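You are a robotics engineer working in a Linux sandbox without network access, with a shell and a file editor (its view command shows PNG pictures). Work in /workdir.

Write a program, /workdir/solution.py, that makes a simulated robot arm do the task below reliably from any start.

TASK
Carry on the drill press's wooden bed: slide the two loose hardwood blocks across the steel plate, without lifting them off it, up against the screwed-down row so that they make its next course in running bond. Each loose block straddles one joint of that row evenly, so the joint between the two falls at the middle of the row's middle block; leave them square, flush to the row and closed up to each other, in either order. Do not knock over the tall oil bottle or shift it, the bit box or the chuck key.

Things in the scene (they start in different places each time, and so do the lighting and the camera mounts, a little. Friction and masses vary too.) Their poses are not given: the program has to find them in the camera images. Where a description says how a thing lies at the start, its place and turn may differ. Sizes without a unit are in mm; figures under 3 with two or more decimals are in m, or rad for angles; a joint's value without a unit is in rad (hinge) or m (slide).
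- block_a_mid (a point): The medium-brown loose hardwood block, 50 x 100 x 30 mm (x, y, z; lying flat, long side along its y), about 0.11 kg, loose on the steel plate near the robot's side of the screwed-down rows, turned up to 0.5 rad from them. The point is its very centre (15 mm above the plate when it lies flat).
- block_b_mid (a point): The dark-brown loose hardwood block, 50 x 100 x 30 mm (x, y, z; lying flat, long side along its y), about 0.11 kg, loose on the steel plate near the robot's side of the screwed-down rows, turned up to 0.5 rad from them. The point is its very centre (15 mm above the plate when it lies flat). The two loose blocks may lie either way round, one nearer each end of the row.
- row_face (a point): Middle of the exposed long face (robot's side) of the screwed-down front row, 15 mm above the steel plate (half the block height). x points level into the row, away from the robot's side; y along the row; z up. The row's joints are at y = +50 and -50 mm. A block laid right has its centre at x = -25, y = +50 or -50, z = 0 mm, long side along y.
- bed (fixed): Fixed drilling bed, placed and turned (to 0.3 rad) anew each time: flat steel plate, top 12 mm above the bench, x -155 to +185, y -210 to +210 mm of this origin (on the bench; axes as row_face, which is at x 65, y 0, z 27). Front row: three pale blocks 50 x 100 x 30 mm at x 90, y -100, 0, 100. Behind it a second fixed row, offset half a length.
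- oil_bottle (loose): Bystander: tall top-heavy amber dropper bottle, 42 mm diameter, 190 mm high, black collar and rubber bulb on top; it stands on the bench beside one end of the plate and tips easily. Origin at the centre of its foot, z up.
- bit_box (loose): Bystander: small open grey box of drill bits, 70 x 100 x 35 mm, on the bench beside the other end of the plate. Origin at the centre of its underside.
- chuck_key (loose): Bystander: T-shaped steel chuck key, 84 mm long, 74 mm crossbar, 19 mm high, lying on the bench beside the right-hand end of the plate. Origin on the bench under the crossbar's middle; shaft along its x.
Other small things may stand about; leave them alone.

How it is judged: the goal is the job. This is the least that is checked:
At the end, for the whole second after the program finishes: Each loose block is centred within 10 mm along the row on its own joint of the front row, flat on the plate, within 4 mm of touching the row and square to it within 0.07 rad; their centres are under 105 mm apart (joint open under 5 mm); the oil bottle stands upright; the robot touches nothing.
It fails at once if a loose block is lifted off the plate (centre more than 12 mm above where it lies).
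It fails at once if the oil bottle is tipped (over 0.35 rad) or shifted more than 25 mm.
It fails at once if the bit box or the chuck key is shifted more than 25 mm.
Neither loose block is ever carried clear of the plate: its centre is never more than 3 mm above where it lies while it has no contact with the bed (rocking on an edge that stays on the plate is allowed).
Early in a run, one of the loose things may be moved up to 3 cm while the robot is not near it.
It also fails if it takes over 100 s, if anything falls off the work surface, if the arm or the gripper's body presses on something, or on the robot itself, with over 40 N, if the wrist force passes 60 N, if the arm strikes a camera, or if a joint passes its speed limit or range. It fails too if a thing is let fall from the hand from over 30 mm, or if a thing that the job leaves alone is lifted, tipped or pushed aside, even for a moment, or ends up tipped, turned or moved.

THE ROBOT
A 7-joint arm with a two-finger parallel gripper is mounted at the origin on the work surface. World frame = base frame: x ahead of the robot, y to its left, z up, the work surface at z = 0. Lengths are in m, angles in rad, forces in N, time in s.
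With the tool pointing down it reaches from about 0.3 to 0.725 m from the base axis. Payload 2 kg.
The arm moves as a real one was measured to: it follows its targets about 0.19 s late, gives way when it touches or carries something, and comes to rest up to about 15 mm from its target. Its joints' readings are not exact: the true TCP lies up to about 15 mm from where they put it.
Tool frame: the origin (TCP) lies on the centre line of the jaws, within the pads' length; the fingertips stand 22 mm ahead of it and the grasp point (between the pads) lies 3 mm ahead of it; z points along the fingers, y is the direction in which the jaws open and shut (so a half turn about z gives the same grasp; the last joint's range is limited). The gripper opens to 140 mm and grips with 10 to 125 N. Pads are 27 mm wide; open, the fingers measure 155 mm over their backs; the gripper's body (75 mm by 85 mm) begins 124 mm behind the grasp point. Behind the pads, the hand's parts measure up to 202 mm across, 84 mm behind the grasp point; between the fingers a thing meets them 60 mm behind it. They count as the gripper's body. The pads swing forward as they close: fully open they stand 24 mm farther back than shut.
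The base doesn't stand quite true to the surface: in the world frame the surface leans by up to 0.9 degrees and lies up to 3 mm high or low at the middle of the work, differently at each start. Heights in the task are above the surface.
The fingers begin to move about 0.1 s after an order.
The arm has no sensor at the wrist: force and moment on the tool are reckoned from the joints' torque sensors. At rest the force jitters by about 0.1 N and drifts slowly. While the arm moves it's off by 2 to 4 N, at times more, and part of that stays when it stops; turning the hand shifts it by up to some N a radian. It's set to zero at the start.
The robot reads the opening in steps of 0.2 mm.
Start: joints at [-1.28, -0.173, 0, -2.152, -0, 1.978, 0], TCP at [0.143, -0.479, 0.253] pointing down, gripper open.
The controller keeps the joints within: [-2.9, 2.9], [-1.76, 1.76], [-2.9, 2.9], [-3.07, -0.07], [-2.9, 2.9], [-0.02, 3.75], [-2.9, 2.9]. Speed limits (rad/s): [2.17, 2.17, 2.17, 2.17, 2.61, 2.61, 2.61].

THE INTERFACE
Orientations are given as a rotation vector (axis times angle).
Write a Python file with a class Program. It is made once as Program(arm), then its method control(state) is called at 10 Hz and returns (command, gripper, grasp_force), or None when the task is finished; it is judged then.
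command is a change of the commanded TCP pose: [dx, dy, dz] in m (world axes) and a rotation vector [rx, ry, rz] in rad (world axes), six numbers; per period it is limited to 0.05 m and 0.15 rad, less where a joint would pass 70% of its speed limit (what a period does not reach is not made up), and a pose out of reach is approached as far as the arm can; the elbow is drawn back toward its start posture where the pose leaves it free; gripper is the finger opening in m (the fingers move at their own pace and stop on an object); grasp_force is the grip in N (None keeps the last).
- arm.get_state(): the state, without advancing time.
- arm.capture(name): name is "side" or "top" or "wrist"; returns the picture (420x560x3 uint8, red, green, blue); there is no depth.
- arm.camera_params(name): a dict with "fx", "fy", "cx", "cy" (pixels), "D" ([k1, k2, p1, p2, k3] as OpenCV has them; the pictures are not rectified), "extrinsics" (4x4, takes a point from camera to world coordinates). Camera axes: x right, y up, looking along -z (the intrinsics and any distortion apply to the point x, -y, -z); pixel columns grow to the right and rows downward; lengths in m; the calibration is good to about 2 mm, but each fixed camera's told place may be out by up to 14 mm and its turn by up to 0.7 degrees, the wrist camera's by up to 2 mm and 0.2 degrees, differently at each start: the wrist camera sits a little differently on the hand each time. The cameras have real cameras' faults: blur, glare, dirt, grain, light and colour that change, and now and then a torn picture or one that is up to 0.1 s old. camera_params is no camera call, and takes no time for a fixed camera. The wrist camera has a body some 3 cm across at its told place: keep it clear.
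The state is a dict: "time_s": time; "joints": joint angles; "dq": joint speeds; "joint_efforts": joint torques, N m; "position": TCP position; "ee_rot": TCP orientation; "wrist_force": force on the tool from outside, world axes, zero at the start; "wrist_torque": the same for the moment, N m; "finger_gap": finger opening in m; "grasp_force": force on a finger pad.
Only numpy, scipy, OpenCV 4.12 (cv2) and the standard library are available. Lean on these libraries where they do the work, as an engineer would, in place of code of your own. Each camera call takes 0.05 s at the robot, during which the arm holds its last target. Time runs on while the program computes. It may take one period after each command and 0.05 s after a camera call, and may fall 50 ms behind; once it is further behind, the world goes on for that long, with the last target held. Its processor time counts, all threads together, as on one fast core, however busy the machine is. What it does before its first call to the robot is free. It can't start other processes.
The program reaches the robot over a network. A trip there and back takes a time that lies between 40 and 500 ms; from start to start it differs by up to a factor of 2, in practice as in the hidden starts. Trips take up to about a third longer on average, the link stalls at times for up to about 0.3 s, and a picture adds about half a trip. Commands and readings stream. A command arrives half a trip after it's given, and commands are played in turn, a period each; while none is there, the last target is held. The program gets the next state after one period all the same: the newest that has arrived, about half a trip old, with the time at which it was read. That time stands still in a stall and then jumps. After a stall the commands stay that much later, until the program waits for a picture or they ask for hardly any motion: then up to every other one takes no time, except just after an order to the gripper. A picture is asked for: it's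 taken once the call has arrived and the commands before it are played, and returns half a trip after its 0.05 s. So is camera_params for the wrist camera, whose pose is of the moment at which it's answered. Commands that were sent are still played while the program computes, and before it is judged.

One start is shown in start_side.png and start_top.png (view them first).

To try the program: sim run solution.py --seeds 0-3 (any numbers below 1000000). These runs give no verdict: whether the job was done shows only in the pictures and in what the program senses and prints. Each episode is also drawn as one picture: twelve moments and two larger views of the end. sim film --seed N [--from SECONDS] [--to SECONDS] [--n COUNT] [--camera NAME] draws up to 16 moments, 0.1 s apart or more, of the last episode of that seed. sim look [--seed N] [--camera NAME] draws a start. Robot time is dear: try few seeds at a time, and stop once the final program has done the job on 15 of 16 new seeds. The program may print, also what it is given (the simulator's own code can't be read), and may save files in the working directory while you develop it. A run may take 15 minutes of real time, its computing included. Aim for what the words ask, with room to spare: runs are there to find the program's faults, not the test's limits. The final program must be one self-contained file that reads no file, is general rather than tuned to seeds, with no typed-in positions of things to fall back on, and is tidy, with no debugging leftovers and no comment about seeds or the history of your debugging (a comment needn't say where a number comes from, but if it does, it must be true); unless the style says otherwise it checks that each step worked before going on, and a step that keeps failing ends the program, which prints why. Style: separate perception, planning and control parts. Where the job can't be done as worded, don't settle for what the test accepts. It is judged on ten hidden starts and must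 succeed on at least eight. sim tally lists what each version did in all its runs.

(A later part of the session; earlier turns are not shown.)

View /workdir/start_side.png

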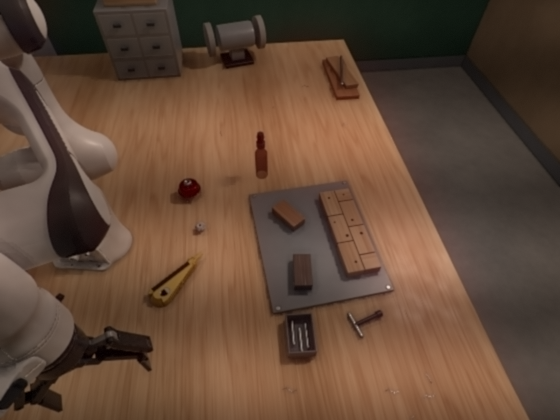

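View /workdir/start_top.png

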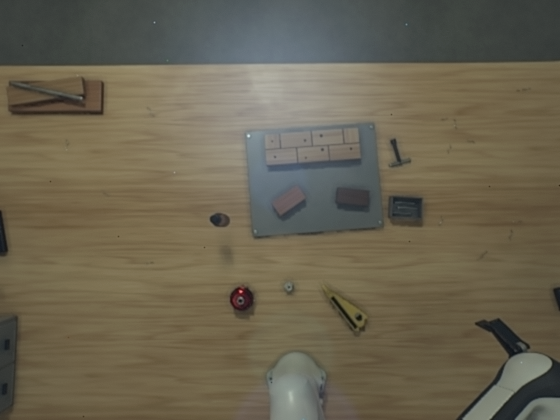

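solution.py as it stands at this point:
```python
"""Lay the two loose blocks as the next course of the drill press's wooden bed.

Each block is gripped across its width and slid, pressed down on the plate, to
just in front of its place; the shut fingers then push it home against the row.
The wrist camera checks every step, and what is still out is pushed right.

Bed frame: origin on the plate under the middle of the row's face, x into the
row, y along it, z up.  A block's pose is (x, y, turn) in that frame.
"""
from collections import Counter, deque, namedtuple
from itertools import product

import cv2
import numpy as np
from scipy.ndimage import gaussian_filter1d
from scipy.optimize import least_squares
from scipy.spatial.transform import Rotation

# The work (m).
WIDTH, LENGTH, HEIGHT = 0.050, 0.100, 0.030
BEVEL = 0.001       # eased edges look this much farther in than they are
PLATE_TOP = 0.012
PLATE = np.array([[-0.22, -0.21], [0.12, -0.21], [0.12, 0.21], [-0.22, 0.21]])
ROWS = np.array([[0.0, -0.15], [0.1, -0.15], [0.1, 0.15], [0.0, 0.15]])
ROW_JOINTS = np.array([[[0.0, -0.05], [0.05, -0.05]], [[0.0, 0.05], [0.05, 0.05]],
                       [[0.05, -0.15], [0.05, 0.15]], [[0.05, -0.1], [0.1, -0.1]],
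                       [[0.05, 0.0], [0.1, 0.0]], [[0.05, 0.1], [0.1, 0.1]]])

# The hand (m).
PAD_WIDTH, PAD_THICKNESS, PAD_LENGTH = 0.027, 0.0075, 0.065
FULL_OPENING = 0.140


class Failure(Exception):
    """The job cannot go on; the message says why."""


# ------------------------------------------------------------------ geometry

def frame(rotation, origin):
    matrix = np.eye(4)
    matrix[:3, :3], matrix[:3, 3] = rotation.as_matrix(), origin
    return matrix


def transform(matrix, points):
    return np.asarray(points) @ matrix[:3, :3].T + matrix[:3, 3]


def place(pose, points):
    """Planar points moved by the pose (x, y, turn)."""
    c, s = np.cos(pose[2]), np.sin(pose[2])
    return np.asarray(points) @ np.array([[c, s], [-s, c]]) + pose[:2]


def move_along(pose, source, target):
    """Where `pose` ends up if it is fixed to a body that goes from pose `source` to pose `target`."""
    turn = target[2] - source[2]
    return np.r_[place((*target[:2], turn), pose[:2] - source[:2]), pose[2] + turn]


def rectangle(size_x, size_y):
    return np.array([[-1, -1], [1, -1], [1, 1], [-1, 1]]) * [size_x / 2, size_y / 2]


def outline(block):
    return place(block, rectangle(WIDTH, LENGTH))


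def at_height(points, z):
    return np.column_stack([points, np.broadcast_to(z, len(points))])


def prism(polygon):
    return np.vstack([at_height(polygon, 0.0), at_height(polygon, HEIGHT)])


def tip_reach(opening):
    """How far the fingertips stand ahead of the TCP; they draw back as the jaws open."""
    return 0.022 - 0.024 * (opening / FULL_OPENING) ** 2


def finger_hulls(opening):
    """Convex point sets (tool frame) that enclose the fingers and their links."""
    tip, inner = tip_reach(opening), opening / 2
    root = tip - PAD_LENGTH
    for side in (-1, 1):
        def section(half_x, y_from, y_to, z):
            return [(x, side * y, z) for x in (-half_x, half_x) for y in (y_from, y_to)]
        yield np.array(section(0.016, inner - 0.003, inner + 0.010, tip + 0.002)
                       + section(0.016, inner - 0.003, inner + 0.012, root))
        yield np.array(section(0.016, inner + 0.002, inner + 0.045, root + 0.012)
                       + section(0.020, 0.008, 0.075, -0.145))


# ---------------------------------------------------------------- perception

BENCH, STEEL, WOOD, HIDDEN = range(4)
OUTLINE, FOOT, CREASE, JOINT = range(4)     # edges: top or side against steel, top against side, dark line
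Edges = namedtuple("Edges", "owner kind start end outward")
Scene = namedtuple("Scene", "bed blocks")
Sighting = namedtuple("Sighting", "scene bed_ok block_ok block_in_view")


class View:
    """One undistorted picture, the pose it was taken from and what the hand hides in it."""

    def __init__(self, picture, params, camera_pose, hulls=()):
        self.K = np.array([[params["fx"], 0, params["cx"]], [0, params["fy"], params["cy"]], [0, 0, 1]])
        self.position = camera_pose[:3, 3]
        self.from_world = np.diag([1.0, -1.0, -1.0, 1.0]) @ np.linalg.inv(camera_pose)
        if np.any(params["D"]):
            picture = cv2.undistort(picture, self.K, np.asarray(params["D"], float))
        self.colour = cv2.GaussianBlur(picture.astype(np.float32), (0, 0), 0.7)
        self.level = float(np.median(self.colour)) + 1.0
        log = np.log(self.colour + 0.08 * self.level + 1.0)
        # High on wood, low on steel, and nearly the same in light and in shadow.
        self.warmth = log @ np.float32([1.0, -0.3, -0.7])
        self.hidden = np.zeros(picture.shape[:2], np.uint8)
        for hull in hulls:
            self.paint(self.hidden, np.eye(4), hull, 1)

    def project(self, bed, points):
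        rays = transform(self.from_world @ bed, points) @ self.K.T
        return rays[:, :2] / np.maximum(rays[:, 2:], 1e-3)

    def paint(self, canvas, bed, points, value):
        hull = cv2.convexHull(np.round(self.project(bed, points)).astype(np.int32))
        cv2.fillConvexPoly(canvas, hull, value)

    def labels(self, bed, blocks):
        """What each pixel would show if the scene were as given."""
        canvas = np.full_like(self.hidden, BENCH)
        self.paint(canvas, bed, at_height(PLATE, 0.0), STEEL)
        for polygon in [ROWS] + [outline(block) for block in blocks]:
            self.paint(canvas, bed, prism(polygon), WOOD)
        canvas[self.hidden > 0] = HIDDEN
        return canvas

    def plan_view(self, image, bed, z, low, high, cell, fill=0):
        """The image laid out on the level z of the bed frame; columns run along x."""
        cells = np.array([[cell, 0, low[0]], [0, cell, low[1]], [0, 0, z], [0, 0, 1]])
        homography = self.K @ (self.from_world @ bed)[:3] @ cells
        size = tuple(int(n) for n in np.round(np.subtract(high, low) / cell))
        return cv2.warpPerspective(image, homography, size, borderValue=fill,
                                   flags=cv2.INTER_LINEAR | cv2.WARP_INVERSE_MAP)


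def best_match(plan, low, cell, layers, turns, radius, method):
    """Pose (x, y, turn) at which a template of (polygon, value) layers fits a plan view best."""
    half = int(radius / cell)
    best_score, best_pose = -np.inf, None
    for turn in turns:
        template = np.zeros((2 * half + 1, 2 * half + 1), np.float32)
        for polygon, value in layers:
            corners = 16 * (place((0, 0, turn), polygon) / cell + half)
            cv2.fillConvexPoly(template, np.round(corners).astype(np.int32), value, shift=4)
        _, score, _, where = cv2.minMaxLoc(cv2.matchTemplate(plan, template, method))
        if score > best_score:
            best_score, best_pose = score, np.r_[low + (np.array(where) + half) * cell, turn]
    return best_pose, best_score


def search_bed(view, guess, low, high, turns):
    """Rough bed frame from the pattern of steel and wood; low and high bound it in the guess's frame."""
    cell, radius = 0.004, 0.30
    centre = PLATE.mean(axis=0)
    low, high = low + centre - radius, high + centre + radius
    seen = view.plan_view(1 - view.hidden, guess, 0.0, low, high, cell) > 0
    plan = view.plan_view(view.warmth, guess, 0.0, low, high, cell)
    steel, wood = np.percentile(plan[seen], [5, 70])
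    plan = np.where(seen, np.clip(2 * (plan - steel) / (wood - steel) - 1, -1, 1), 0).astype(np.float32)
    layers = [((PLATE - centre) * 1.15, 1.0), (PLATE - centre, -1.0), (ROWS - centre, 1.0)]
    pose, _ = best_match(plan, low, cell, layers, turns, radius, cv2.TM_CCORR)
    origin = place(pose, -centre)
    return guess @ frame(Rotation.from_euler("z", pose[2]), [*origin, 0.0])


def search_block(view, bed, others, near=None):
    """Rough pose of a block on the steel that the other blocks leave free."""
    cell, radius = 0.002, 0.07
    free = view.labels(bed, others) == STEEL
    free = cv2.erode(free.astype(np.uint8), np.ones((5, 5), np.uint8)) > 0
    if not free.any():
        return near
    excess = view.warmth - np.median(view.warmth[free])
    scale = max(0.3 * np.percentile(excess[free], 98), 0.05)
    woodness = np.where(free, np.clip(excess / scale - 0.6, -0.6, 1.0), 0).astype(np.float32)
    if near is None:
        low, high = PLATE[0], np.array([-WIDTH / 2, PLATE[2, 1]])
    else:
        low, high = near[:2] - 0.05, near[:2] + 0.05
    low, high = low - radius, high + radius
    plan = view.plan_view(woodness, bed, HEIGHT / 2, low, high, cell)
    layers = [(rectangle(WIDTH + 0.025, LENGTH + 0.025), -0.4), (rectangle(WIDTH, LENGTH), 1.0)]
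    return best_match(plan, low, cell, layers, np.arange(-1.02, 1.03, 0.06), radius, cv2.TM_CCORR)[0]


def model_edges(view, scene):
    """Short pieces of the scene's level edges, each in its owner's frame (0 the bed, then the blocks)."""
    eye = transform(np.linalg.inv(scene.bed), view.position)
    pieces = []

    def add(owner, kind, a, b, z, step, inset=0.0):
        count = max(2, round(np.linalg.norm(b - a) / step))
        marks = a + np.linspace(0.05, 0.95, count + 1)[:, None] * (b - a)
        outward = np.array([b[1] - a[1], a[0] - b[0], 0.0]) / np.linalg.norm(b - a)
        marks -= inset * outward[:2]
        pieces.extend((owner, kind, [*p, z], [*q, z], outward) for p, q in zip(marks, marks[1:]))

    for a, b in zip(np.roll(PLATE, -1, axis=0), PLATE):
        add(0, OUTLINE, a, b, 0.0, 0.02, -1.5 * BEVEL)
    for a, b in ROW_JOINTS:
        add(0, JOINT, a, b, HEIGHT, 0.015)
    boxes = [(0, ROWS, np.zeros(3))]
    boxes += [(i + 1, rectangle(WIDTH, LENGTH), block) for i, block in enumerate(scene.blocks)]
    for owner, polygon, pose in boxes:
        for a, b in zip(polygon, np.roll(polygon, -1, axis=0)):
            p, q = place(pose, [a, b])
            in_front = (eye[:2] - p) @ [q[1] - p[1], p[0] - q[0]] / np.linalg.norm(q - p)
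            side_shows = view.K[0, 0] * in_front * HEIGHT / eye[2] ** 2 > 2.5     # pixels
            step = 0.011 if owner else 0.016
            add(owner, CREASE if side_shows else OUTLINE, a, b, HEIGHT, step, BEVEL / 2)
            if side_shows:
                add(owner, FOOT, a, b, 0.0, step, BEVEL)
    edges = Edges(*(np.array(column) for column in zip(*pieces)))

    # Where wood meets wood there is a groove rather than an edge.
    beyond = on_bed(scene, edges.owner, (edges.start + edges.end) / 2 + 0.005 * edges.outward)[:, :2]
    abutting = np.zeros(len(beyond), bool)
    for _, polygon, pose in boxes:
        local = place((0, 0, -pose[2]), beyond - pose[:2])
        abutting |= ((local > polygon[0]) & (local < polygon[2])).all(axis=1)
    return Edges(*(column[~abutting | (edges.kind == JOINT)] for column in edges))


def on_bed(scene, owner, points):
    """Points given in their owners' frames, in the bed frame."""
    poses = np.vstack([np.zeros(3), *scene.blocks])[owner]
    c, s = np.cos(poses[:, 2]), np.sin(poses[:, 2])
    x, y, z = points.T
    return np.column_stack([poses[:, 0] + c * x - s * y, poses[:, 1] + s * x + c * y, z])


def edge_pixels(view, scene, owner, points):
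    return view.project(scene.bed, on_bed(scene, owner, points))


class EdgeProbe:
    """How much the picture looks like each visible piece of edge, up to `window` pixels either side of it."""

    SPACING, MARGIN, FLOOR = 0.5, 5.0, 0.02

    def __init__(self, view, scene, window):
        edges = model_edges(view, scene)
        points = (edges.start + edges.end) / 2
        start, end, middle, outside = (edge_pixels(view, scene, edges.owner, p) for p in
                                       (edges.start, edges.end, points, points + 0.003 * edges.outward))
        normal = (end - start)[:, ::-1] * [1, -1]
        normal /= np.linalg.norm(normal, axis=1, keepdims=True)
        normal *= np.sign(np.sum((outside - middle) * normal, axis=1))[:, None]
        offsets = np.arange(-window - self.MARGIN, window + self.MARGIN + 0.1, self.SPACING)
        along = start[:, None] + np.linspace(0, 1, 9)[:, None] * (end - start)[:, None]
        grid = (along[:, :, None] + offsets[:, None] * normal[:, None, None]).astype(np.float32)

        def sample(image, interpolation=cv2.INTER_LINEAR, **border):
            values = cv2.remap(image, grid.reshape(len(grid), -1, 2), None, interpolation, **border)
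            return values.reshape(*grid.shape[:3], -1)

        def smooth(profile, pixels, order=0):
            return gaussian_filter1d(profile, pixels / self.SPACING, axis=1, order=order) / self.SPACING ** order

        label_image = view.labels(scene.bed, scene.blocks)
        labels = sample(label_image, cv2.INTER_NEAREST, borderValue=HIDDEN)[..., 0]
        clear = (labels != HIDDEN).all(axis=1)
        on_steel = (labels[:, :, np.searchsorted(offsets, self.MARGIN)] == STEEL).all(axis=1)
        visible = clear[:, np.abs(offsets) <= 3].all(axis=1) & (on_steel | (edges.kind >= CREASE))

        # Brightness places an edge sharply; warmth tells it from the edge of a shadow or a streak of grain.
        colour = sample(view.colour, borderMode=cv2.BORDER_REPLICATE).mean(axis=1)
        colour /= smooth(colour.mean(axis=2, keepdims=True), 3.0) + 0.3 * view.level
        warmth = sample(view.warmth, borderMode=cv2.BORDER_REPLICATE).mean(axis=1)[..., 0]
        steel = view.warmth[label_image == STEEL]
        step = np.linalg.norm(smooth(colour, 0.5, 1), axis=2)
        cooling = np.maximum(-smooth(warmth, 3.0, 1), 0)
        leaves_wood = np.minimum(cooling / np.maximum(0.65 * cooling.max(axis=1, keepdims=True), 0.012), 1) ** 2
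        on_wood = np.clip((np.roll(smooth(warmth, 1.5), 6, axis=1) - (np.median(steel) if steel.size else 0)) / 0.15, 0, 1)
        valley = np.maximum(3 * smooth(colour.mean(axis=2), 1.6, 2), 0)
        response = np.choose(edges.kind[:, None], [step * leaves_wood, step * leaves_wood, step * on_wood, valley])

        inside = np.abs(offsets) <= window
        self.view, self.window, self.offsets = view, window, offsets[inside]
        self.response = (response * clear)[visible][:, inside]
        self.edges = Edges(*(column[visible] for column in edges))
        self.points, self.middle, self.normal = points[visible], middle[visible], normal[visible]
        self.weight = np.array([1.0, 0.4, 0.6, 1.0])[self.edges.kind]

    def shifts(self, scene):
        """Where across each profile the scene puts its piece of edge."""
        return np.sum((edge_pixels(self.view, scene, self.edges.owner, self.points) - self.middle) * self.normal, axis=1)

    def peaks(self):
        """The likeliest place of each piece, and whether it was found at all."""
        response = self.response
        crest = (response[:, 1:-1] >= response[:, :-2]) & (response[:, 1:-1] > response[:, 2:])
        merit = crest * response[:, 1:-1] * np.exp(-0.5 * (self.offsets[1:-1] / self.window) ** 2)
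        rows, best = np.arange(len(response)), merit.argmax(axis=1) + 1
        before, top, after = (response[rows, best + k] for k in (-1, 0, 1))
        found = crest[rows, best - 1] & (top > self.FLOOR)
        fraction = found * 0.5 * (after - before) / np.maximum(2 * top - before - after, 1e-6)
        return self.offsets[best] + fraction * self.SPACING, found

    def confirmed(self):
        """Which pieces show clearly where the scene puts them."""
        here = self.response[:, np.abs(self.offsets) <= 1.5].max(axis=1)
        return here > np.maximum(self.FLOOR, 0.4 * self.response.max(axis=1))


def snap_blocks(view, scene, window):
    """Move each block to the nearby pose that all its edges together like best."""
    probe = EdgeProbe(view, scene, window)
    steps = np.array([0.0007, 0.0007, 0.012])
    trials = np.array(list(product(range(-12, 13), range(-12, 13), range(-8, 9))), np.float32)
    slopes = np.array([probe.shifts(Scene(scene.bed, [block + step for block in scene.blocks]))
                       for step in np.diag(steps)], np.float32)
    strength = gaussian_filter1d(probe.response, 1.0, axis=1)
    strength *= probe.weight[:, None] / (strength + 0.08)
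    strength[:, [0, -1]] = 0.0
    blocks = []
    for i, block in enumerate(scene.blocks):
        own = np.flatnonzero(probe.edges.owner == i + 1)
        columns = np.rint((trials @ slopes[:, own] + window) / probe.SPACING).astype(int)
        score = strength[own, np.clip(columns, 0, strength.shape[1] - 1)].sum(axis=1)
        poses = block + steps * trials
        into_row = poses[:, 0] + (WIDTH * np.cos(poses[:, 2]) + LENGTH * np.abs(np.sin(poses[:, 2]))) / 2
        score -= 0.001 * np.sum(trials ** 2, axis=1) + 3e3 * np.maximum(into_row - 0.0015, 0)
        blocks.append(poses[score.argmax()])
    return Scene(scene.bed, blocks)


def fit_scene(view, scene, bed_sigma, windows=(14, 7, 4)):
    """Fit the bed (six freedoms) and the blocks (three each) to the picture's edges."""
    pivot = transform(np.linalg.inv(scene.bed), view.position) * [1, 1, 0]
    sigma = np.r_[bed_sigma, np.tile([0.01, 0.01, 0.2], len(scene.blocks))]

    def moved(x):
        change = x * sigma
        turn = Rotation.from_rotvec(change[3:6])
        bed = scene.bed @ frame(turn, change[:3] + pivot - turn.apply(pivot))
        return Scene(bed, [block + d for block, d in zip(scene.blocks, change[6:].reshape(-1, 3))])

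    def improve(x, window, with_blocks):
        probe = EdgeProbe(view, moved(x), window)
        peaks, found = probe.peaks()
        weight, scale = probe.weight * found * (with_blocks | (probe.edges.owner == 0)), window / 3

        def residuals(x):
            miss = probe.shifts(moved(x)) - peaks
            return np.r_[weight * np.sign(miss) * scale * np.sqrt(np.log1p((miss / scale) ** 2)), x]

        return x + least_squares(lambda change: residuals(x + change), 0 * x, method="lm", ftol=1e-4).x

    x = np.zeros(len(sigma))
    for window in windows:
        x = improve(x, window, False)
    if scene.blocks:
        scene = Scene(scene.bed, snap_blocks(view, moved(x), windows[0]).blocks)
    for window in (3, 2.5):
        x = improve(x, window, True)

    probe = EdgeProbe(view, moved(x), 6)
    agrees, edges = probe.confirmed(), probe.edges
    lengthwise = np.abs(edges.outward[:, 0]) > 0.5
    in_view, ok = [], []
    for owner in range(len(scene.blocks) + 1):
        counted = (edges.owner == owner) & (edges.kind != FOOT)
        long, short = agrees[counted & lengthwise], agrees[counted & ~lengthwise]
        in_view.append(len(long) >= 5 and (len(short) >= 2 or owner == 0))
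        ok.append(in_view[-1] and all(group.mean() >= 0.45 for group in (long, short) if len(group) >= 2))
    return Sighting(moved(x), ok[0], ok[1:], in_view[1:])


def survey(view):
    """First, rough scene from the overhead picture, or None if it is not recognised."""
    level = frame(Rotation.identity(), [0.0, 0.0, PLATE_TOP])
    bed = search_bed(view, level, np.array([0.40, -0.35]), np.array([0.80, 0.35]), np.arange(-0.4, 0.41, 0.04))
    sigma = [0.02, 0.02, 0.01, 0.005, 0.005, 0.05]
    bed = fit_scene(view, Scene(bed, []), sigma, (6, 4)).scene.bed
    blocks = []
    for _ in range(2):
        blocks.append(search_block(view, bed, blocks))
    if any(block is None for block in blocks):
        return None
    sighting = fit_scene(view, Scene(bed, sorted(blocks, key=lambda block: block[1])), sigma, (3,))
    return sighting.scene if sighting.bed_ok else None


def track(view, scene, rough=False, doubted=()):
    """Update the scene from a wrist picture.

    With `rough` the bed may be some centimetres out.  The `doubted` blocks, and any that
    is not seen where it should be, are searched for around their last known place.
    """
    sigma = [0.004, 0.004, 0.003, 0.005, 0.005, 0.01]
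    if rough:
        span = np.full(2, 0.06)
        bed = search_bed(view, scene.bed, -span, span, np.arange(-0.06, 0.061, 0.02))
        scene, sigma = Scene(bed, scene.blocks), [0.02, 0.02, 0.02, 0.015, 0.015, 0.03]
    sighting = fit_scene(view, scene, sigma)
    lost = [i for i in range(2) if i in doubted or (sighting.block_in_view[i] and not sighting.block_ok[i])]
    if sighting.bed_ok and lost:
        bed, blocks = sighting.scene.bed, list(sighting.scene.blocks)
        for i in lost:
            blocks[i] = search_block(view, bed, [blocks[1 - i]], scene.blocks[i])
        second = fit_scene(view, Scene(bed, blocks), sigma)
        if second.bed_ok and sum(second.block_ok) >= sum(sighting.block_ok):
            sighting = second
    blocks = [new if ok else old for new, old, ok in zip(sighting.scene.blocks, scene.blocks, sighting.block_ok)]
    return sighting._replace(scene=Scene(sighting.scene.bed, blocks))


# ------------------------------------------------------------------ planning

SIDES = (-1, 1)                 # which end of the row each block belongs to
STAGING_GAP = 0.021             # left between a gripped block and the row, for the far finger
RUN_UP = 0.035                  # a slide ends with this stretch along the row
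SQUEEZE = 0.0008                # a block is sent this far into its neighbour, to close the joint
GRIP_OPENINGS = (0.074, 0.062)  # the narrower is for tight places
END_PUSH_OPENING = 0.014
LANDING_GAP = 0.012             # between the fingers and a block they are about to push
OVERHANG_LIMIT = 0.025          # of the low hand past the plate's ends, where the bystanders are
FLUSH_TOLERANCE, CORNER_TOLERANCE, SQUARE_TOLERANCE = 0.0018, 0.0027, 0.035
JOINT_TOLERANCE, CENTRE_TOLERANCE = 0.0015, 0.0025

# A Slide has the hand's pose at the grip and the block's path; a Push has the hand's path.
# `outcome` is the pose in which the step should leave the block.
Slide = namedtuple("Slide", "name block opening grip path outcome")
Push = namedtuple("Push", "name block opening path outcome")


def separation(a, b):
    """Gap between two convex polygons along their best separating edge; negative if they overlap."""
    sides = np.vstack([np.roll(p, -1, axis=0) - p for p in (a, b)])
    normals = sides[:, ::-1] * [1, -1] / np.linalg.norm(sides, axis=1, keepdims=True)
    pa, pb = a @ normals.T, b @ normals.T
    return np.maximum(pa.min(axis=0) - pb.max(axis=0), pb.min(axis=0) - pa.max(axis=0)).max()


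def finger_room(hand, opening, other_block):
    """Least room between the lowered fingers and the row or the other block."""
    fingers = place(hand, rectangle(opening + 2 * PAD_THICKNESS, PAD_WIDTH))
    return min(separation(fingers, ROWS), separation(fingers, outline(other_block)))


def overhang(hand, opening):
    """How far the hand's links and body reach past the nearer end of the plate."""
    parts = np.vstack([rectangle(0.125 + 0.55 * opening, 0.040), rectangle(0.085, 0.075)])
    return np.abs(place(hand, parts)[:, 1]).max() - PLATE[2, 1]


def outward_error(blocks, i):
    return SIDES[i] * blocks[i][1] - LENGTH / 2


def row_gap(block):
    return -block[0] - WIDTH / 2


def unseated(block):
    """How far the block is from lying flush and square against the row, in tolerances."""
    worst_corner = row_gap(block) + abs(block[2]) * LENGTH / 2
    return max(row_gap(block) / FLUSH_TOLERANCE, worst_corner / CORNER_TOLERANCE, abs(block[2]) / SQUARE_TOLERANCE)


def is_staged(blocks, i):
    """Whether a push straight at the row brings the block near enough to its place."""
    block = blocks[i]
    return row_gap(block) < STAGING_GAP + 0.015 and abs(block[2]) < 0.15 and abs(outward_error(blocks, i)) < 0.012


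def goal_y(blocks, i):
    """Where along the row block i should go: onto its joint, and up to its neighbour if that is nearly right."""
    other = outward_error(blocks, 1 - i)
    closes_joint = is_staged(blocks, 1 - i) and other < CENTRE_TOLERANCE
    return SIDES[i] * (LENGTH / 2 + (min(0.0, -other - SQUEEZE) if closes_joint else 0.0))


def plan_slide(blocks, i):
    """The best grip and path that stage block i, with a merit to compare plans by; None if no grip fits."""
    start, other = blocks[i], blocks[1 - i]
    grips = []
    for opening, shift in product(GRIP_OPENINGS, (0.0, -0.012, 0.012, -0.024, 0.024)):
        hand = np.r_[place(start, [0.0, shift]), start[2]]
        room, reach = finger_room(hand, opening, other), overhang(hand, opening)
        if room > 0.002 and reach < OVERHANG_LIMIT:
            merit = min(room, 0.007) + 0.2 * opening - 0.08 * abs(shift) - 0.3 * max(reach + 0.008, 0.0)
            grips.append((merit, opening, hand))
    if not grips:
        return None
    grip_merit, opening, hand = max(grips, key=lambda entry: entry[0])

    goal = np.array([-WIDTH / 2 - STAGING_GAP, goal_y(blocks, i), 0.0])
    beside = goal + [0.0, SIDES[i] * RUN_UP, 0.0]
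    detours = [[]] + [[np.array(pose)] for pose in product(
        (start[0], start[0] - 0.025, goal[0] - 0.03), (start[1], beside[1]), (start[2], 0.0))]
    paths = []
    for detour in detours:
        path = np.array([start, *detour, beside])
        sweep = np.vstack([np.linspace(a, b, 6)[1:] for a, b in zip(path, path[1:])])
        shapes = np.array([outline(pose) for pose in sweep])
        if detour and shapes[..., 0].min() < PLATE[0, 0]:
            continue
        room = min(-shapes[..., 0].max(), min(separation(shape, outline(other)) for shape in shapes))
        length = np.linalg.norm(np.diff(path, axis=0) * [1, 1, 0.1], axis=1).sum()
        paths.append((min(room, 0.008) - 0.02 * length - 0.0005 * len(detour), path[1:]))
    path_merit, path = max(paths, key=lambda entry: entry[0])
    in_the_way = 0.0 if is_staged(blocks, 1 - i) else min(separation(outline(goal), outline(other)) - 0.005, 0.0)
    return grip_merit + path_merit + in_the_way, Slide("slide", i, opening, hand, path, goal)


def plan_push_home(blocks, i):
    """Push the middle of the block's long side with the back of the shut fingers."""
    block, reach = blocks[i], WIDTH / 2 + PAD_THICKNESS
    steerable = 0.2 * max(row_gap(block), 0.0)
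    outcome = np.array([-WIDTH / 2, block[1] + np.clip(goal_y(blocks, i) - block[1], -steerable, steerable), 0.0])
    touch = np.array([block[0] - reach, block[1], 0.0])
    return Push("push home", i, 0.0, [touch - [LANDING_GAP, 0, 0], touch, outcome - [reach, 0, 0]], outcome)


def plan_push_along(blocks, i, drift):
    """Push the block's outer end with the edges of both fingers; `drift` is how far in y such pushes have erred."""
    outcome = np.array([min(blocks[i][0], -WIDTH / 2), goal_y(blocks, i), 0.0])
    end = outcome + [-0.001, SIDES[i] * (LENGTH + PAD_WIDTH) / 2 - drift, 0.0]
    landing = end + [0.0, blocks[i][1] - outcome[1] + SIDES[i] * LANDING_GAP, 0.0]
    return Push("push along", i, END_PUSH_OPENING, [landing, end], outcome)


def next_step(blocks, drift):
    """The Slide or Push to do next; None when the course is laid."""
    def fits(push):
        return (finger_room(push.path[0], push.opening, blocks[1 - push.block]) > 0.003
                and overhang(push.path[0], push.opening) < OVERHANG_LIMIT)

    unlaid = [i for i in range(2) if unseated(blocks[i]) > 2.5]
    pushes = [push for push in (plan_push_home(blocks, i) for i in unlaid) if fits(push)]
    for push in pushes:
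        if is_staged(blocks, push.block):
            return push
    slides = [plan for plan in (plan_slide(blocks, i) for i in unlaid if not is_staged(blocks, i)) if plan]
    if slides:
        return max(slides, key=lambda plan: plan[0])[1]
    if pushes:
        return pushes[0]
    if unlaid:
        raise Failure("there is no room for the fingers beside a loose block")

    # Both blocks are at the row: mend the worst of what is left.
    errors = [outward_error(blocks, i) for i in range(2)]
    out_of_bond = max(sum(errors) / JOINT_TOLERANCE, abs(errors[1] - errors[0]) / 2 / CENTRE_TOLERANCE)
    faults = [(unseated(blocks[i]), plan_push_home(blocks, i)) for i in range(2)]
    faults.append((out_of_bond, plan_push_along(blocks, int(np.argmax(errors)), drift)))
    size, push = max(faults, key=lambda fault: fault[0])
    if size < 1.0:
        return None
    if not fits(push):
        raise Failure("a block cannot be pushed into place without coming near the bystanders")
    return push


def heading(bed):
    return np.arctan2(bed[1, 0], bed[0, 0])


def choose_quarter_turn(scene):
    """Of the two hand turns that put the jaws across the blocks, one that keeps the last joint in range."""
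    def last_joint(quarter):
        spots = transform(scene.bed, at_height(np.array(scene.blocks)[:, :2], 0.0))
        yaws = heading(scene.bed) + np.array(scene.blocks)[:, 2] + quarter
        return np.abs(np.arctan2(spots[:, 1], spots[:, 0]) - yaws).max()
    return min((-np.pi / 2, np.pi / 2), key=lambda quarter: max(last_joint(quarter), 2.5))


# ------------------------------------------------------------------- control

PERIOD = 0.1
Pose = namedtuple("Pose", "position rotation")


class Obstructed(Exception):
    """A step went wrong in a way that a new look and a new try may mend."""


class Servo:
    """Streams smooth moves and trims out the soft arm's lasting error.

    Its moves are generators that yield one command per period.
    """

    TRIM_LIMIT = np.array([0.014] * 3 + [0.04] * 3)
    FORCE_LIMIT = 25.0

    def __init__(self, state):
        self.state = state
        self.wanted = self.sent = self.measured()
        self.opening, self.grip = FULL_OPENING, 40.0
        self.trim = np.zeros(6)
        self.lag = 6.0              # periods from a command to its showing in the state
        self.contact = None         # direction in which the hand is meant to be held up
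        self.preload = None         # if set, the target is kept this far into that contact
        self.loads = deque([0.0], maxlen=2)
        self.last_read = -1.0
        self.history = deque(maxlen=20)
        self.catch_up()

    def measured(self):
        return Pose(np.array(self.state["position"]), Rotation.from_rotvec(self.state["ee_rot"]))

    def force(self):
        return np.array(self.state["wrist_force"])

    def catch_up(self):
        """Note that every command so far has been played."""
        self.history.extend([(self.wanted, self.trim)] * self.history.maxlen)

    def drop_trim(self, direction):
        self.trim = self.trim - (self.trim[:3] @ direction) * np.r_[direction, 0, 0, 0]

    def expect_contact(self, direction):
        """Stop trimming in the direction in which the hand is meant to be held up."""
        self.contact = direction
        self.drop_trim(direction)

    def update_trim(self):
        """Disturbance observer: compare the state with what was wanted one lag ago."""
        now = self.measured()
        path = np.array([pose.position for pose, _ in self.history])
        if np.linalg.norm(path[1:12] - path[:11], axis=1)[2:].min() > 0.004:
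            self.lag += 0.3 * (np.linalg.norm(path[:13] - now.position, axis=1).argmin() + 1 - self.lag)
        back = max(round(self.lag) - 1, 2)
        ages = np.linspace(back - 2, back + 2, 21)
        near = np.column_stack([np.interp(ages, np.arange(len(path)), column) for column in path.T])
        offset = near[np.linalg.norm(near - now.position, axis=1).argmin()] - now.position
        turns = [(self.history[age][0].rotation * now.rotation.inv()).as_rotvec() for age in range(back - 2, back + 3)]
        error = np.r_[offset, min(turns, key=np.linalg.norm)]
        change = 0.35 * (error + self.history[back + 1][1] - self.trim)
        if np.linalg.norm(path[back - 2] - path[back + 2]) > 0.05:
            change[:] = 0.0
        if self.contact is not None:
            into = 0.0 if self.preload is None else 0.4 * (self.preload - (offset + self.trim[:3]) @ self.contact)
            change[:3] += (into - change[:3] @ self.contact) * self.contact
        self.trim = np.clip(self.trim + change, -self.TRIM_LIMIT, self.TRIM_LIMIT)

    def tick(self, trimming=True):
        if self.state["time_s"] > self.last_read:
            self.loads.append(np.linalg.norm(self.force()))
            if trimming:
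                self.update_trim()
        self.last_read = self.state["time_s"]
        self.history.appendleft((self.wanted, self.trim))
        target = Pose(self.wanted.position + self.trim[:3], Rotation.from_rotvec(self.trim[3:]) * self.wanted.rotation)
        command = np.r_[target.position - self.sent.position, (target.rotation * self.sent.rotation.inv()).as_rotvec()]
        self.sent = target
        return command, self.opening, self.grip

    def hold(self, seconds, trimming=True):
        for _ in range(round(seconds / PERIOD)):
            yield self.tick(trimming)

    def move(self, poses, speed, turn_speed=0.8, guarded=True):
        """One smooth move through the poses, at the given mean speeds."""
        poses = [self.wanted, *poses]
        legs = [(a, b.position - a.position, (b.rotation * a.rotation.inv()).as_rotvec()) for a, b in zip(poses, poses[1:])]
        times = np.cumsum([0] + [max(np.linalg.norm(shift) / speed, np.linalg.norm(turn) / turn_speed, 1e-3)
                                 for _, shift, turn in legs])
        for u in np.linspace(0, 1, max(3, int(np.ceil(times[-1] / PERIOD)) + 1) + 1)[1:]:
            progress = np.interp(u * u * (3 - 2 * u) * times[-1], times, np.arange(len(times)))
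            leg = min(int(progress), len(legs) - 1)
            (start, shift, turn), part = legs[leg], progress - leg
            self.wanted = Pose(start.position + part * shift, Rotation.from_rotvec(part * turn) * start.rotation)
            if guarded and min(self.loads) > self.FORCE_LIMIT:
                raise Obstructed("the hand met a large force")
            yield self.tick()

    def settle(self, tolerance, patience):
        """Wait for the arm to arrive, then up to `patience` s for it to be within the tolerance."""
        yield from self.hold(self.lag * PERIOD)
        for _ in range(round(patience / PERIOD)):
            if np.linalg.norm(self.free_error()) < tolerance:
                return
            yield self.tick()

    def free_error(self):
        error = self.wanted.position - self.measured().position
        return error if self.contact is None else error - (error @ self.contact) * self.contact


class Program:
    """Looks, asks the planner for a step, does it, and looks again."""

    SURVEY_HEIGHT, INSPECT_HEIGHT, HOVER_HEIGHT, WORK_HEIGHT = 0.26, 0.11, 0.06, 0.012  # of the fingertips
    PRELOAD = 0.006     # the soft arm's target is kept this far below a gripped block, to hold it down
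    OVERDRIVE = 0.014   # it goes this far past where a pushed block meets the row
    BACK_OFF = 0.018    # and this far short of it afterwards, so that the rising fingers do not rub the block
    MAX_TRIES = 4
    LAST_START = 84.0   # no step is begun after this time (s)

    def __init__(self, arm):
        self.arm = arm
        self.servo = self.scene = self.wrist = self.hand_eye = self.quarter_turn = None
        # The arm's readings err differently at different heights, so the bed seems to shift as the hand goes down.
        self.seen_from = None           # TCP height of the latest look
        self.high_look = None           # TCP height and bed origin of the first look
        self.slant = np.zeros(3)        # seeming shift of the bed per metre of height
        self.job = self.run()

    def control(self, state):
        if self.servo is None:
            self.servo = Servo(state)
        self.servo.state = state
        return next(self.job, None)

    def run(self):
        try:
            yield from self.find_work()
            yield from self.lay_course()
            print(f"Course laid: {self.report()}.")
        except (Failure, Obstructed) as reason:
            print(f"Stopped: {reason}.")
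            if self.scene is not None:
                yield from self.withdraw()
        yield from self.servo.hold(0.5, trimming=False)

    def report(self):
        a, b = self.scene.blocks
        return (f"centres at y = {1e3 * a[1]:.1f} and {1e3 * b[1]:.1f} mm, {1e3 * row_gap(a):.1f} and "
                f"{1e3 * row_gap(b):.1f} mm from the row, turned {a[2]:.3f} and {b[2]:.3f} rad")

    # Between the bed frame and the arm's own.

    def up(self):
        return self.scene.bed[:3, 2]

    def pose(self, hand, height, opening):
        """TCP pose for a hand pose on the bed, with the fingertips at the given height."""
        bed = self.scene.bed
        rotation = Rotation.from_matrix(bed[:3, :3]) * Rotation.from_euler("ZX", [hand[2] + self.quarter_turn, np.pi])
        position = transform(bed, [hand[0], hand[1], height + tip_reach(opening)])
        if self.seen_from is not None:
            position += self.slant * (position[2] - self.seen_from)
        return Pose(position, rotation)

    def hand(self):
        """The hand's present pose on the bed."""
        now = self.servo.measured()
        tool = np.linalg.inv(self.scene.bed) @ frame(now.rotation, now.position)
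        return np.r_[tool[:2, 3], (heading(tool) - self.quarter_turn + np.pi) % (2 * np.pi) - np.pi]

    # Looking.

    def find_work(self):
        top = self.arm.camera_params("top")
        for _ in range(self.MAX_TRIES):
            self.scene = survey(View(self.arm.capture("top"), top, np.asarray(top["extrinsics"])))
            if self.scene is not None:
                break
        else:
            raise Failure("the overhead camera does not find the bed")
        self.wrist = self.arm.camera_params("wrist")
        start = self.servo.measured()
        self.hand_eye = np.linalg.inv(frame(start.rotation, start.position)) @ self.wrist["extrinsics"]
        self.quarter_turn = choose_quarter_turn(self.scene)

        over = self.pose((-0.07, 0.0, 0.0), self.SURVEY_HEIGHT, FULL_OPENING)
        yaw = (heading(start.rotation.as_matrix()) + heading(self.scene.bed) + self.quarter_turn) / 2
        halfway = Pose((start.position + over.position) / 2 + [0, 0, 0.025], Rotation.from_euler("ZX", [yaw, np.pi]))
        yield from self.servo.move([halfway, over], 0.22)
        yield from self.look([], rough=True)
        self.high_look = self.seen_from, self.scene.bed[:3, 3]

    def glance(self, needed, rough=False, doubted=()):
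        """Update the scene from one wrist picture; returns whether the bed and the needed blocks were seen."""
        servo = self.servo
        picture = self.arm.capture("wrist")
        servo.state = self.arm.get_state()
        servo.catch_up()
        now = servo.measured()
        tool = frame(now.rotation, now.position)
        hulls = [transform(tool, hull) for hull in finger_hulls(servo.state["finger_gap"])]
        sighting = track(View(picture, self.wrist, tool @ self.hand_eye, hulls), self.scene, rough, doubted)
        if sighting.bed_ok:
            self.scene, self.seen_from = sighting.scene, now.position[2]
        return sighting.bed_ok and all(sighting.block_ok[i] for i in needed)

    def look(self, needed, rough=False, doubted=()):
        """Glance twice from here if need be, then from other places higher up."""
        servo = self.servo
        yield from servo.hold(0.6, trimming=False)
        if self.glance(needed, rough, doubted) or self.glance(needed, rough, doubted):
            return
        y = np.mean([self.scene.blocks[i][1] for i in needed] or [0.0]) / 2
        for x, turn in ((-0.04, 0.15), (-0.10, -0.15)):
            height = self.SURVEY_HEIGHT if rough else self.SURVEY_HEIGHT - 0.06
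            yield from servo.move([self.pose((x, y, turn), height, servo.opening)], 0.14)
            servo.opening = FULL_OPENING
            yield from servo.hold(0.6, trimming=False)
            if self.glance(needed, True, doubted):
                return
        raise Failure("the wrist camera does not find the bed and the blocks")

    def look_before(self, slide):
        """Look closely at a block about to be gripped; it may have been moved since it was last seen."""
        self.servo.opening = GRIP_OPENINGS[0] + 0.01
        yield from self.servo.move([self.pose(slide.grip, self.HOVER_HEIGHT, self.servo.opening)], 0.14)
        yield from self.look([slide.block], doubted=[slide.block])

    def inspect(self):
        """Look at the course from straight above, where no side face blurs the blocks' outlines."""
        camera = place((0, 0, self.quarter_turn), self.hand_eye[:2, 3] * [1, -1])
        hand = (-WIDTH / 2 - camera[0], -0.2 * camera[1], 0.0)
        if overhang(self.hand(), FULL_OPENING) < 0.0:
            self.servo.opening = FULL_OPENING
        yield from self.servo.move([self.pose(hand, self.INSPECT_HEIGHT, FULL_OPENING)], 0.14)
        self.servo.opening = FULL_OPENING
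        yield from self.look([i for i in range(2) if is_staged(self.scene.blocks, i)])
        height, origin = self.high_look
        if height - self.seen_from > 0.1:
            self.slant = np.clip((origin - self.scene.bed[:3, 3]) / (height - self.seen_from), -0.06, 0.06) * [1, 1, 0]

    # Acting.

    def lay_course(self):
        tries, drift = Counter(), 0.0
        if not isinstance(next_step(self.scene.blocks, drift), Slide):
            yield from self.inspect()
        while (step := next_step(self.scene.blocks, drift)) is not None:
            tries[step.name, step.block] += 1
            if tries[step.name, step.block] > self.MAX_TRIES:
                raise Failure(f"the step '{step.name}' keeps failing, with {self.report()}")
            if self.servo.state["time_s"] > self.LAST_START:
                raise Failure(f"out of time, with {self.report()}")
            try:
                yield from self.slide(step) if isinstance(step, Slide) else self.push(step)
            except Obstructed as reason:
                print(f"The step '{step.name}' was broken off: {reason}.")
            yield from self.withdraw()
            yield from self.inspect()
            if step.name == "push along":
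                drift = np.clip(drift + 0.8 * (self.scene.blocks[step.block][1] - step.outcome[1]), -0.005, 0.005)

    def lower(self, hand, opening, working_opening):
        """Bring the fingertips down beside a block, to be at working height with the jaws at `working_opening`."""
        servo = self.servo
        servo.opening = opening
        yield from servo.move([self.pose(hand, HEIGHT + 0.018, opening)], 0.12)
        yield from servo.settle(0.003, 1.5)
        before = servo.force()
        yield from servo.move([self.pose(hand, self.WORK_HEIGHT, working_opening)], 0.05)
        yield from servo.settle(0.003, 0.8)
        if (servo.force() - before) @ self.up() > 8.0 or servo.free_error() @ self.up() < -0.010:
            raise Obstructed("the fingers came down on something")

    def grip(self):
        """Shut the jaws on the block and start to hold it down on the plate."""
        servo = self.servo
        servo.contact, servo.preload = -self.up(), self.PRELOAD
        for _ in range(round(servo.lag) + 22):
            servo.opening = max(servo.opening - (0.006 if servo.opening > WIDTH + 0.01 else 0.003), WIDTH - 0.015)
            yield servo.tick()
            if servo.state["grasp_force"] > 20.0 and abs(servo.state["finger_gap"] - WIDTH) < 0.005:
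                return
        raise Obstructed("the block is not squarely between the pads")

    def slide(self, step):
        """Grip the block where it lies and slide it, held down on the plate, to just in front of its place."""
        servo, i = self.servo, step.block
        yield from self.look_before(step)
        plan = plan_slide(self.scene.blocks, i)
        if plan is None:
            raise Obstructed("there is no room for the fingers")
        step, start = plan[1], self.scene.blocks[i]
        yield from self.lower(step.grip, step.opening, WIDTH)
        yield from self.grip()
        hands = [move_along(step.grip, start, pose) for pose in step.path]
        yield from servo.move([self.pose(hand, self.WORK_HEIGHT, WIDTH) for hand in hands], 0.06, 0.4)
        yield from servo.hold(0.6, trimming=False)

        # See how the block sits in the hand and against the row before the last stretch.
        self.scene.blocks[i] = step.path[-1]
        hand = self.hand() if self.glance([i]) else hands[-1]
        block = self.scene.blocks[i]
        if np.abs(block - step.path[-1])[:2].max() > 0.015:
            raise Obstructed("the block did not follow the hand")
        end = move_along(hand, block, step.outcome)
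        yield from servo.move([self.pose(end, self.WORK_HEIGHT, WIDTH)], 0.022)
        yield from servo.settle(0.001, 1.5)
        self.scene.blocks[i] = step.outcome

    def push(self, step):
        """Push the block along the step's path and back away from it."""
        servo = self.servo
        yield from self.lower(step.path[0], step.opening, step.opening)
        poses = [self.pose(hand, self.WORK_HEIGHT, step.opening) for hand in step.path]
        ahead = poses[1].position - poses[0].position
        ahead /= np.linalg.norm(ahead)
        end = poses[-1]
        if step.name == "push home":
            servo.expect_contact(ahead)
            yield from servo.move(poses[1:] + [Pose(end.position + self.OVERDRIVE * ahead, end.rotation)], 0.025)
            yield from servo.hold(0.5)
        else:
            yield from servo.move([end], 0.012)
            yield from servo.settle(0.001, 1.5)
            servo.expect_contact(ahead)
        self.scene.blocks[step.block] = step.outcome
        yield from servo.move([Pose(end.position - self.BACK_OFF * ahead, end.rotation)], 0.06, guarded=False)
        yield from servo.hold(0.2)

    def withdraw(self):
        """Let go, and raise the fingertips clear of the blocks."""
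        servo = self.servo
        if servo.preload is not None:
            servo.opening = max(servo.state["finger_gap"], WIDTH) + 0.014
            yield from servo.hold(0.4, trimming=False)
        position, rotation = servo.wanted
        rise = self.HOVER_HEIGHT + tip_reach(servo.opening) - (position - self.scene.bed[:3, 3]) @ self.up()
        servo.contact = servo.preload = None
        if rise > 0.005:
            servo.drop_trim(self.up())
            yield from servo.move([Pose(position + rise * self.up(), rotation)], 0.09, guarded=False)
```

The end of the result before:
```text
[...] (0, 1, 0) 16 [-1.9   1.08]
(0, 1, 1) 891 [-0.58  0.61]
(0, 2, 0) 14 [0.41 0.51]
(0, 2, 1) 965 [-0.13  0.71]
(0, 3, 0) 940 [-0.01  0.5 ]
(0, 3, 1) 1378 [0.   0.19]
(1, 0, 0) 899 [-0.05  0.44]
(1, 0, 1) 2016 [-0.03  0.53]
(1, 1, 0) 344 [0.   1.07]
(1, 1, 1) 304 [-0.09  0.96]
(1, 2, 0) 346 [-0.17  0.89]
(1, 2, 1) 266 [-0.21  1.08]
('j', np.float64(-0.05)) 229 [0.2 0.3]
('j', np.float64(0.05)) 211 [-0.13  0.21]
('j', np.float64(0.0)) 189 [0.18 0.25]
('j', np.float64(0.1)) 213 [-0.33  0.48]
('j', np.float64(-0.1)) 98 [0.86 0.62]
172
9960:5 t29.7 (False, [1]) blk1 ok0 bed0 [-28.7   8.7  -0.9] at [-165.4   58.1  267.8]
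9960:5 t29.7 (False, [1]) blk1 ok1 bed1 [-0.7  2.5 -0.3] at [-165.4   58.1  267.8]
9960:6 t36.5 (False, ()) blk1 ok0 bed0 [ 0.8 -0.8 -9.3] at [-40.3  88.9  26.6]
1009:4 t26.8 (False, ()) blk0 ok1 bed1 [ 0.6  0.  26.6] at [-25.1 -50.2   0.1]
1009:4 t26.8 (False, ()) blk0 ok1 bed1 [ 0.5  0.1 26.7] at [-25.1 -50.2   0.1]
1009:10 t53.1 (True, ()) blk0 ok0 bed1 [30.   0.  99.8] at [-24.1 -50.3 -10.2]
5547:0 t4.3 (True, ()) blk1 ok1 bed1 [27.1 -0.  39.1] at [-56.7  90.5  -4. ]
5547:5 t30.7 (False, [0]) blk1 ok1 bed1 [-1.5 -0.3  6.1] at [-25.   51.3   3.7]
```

```bash
cd /workdir; sed -i 's/len(long) >= 5 and/len(long) >= 4 and/; s/sigma = \[0.004, 0.004, 0.003, 0.005/sigma = [0.004, 0.004, 0.002, 0.005/' solution.py; mkdir -p old; mv data/run_* old/; cat solution.py devtail.py > dev.py; sim run dev.py --seeds 100-103
```

```text
seed 100: ran (63.07 s, 1.43 s of it while the program computed)
  peaks (forces smoothed over 0.04 s; joint_speed as a share of its limit): {'wrist_N': 6.75, 'joint_speed': 0.35}
  printed:
      4.0 look 1 [1 1] [ 0.6411 -0.1079  0.012 ] [-0.027  0.02  -0.293] [-108.6  -83.5 -442.2] [-108.9  116.   210.2] lag 4.2
    4.0 slide 1 0.074 1 [-0.1089  0.116   0.2102] [-0.046  0.05   0.   ]
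      6.8 look 1 [0 1] [ 0.6451 -0.1003  0.0144] [-0.028  0.019 -0.279] [-108.6  -83.5 -442.2] [-109.5  116.1  206.5] lag 4.0
      12.5 look 1 [0 1] [ 0.6452 -0.0981  0.0132] [-0.027  0.016 -0.277] [-108.6  -83.5 -442.2] [-46.8  87.2  29.7] lag 4.0
      18.0 look 1 [1 1] [ 0.6427 -0.1023  0.0109] [-0.022  0.013 -0.284] [-109.3  -84.5 -446.1] [-47.4  52.  -13.8] lag 4.0
    18.0 push 1 push home [-0.025  0.05   0.   ] [-0.0094 -0.0333  0.    ]
      27.6 look 1 [1 1] [ 0.6426 -0.1022  0.0109] [-0.02   0.012 -0.284] [-109.4  -84.4 -448.1] [-25.7  51.8   3.3] lag 4.0
    27.6 slide 0 0.074 1 [-0.1094 -0.0844 -0.4481] [-0.046  -0.0474  0.    ]
      29.6 look 1 [1 0] [ 0.6419 -0.1004  0.0096] [-0.026  0.015 -0.281] [-107.9  -84.  -437.8] [-25.7  51.8   3.3] lag 4.0
      35.5 look 1 [1 0] [ 0.6431 -0.0993  0.0084] [-0.026  0.016 -0.284] [-42.9 -82.8 -34.3] [-25.7  51.8   3.3] lag 4.0
      41.5 look 1 [1 1] [ 0.6428 -0.1022  0.0105] [-0.023  0.015 -0.285] [-46.7 -48.   -8.2] [-26.1  52.6  -1.8] lag 4.0
    41.5 push 0 push home [-0.025 -0.05   0.   ] [-0.0101 -0.0332  0.    ]
      51.0 look 1 [1 1] [ 0.6427 -0.1021  0.0109] [-0.02   0.013 -0.284] [-25.1 -49.1   1.6] [-25.8  52.5   0. ] lag 4.0
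    51.0 push 1 push along [-0.0258  0.05    0.    ] [-0.0095 -0.034   0.    ]
      60.8 look 1 [1 1] [ 0.6425 -0.1019  0.011 ] [-0.02   0.011 -0.284] [-25.1 -50.9  -7. ] [-25.6  49.7  -9.8] lag 4.0
    Course laid: centres at y = -50.9 and 49.7 mm, 0.1 and 0.6 mm from the row, turned -0.007 and -0.010 rad.
    data/run_7805941986.pkl
seed 101: ran (58.83 s, 1.35 s of it while the program computed)
  peaks (forces smoothed over 0.04 s; joint_speed as a share of its limit): {'wrist_N': 6.51, 'joint_speed': 0.37}
  printed:
      4.9 look 1 [1 1] [0.6981 0.0717 0.0128] [-0.031 -0.006  0.043] [-142.6 -115.1 -126.6] [-149.5   20.8   16. ] lag 4.7
    4.9 slide 0 0.074 1 [-0.1426 -0.1151 -0.1266] [-0.046 -0.05   0.   ]
      7.6 look 1 [1 1] [0.6947 0.0802 0.0099] [-0.024 -0.006  0.054] [-143.3 -115.1 -147.6] [-149.1   20.6   13.1] lag 4.1
      13.6 look 1 [1 1] [0.696  0.0818 0.0102] [-0.024 -0.004  0.049] [-43.8 -86.1  21.4] [-149.3   19.4   11.2] lag 5.7
      20.1 look 1 [1 1] [0.6965 0.0786 0.0131] [-0.026 -0.009  0.048] [-43.4 -50.3   3.7] [-148.4   20.3   10.3] lag 5.7
    20.1 push 0 push home [-0.025 -0.05   0.   ] [ 0.0101 -0.0441 -0.    ]
      29.6 look 1 [1 1] [0.6964 0.0788 0.0132] [-0.026 -0.01   0.048] [-24.6 -50.1  22.5] [-148.3   20.1   10.4] lag 5.7
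    29.6 slide 1 0.074 1 [-0.1483  0.0201  0.0104] [-0.046   0.0491  0.    ]
      31.8 look 1 [0 1] [0.6967 0.0801 0.0138] [-0.026 -0.012  0.056] [-24.6 -50.1  22.5] [-149.7   22.7   14.7] lag 5.7
      39.3 look 1 [0 1] [0.6976 0.0827 0.0146] [-0.028 -0.013  0.054] [-24.6 -50.1  22.5] [-48.2  79.1  -3.3] lag 5.0
      45.8 look 1 [1 1] [0.6962 0.0788 0.0136] [-0.024 -0.014  0.048] [-24.3 -49.9  22.6] [-43.2  50.3   2.5] lag 5.0
    45.8 push 1 push home [-0.025   0.0493  0.    ] [ 0.0125 -0.0467 -0.    ]
      56.5 look 1 [1 1] [0.6962 0.0786 0.0133] [-0.024 -0.012  0.049] [-24.4 -50.   22.2] [-25.   50.7  -2.3] lag 4.7
    Course laid: centres at y = -50.0 and 50.7 mm, -0.6 and 0.0 mm from the row, turned 0.022 and -0.002 rad.
    data/run_7802624059.pkl
seed 102: ran (72.03 s, 1.53 s of it while the program computed)
  peaks (forces smoothed over 0.04 s; joint_speed as a share of its limit): {'wrist_N': 6.33, 'joint_speed': 0.32}
  printed:
      4.5 look 1 [1 1] [ 0.6451 -0.0116  0.0102] [-0.004  0.012 -0.134] [-82.9 -66.4 -33.8] [-161.6   49.6   31.1] lag 4.9
    4.5 slide 0 0.074 1 [-0.0829 -0.0664 -0.0338] [-0.046 -0.05   0.   ]
      7.5 look 1 [1 1] [ 0.6445 -0.004   0.0074] [-0.008  0.011 -0.125] [-83.3 -66.7 -31.9] [-163.8   49.7   34.8] lag 4.4
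      12.2 look 1 [1 0] [ 0.6444 -0.002   0.007 ] [-0.009  0.009 -0.125] [-45.  -82.9   3.6] [-163.8   49.7   34.8] lag 4.4
      17.6 look 1 [1 1] [ 0.6452 -0.0054  0.0083] [-0.011  0.008 -0.128] [-45.6 -49.9  -2.8] [-163.8   50.    38.2] lag 4.4
    17.6 push 0 push home [-0.025 -0.05   0.   ] [-0.0004 -0.0336  0.    ]
      26.9 look 1 [1 1] [ 0.6452 -0.0053  0.0079] [-0.008  0.01  -0.128] [-25.6 -50.6  -9. ] [-163.8   49.9   36.8] lag 4.4
    26.9 slide 1 0.074 1 [-0.1638  0.0499  0.0368] [-0.046   0.0486  0.    ]
      29.3 look 1 [0 1] [ 0.6444 -0.005   0.0046] [-0.006  0.01  -0.126] [-25.6 -50.6  -9. ] [-163.1   51.1   36.3] lag 4.7
      35.9 look 1 [0 1] [ 0.6454 -0.0022  0.008 ] [-0.005  0.011 -0.137] [-25.6 -50.6  -9. ] [-46.   83.    7.8] lag 5.0
      41.7 look 1 [1 1] [ 0.6451 -0.0051  0.0084] [-0.005  0.008 -0.127] [-25.5 -51.   -4.1] [-46.6  49.5 -11.7] lag 5.0
    41.7 push 1 push home [-0.025   0.0482  0.    ] [ 0.0002 -0.0351  0.    ]
      51.8 look 1 [1 1] [ 0.6452 -0.0055  0.008 ] [-0.004  0.01  -0.127] [-25.7 -51.2 -11.3] [-24.3  50.6  -2.5] lag 4.7
    51.8 push 0 push along [-0.0257 -0.0486  0.    ] [-0.0001 -0.0342  0.    ]
      59.7 look 1 [1 1] [ 0.6451 -0.0056  0.0078] [-0.005  0.01  -0.127] [-25.5 -46.   -8.7] [-24.3  54.7  -0.8] lag 4.5
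    59.7 push 1 push along [-0.025  0.05   0.   ] [ 0.0005 -0.0329  0.    ]
      69.6 look 1 [1 1] [ 0.645  -0.0051  0.0081] [-0.005  0.008 -0.125] [-26.1 -50.8  -2.3] [-25.8  49.8   5. ] lag 4.7
    Course laid: centres at y = -50.8 and 49.8 mm, 1.1 and 0.8 mm from the row, turned -0.002 and 0.005 rad.
    data/run_7811537221.pkl
seed 103: ran (53.18 s, 1.32 s of it while the program computed)
  peaks (forces smoothed over 0.04 s; joint_speed as a share of its limit): {'wrist_N': 7.08, 'joint_speed': 0.36}
  printed:
      4.2 look 1 [1 1] [ 0.6018 -0.1042  0.0123] [-0.023  0.006  0.2  ] [-109.9 -111.8  541.7] [-67.7  97.3  86.8] lag 6.0
    4.2 slide 1 0.074 1 [-0.0677  0.0973  0.0868] [-0.046  0.05   0.   ]
      6.9 look 1 [0 1] [ 0.6049 -0.0957  0.0111] [-0.016  0.006  0.211] [-109.9 -111.8  541.7] [-68.2  96.9  84.1] lag 5.1
      11.5 look 1 [0 1] [ 0.6052 -0.0942  0.0117] [-0.015  0.003  0.217] [-109.9 -111.8  541.7] [-46.8  84.3   3.3] lag 5.1
      17.2 look 1 [0 1] [ 0.6036 -0.0987  0.0107] [-0.016  0.003  0.209] [-109.9 -111.8  541.7] [-44.6  51.   15.6] lag 5.1
    17.2 push 1 push home [-0.025  0.05   0.   ] [-0.0109 -0.0342  0.    ]
      27.0 look 1 [0 1] [ 0.6037 -0.0987  0.0102] [-0.017  0.003  0.21 ] [-109.9 -111.8  541.7] [-25.4  49.6   0.3] lag 5.1
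    27.0 slide 0 0.074 1 [-0.1099 -0.1118  0.5417] [-0.046  -0.0496  0.    ]
      29.1 look 1 [1 1] [ 0.6015 -0.0968  0.009 ] [-0.015  0.004  0.21 ] [-110.4 -112.3  539.2] [-25.   49.3  -7.2] lag 5.1
      35.7 look 1 [1 0] [ 0.6036 -0.0959  0.008 ] [-0.017  0.004  0.209] [-43.8 -87.2  30.6] [-25.   49.3  -7.2] lag 4.8
      41.2 look 1 [1 1] [ 0.6035 -0.0985  0.0102] [-0.017  0.005  0.209] [-48.4 -50.1   9.1] [-25.5  49.6   0.7] lag 4.8
    41.2 push 0 push home [-0.025  -0.0496  0.    ] [-0.0104 -0.0346  0.    ]
      50.8 look 1 [1 1] [ 0.6036 -0.0987  0.0103] [-0.018  0.005  0.209] [-24.9 -50.9   1.9] [-25.5  49.7   3.6] lag 4.8
    Course laid: centres at y = -50.9 and 49.7 mm, -0.1 and 0.5 mm from the row, turned 0.002 and 0.004 rad.
    data/run_7799633217.pkl
seed 100 drawn, picture: /workdir/pics/film_15_100.png
seed 101 drawn, picture: /workdir/pics/film_15_101.png
seed 102 drawn, picture: /workdir/pics/film_15_102.png
seed 103 drawn, picture: /workdir/pics/film_15_103.png
4 run
```

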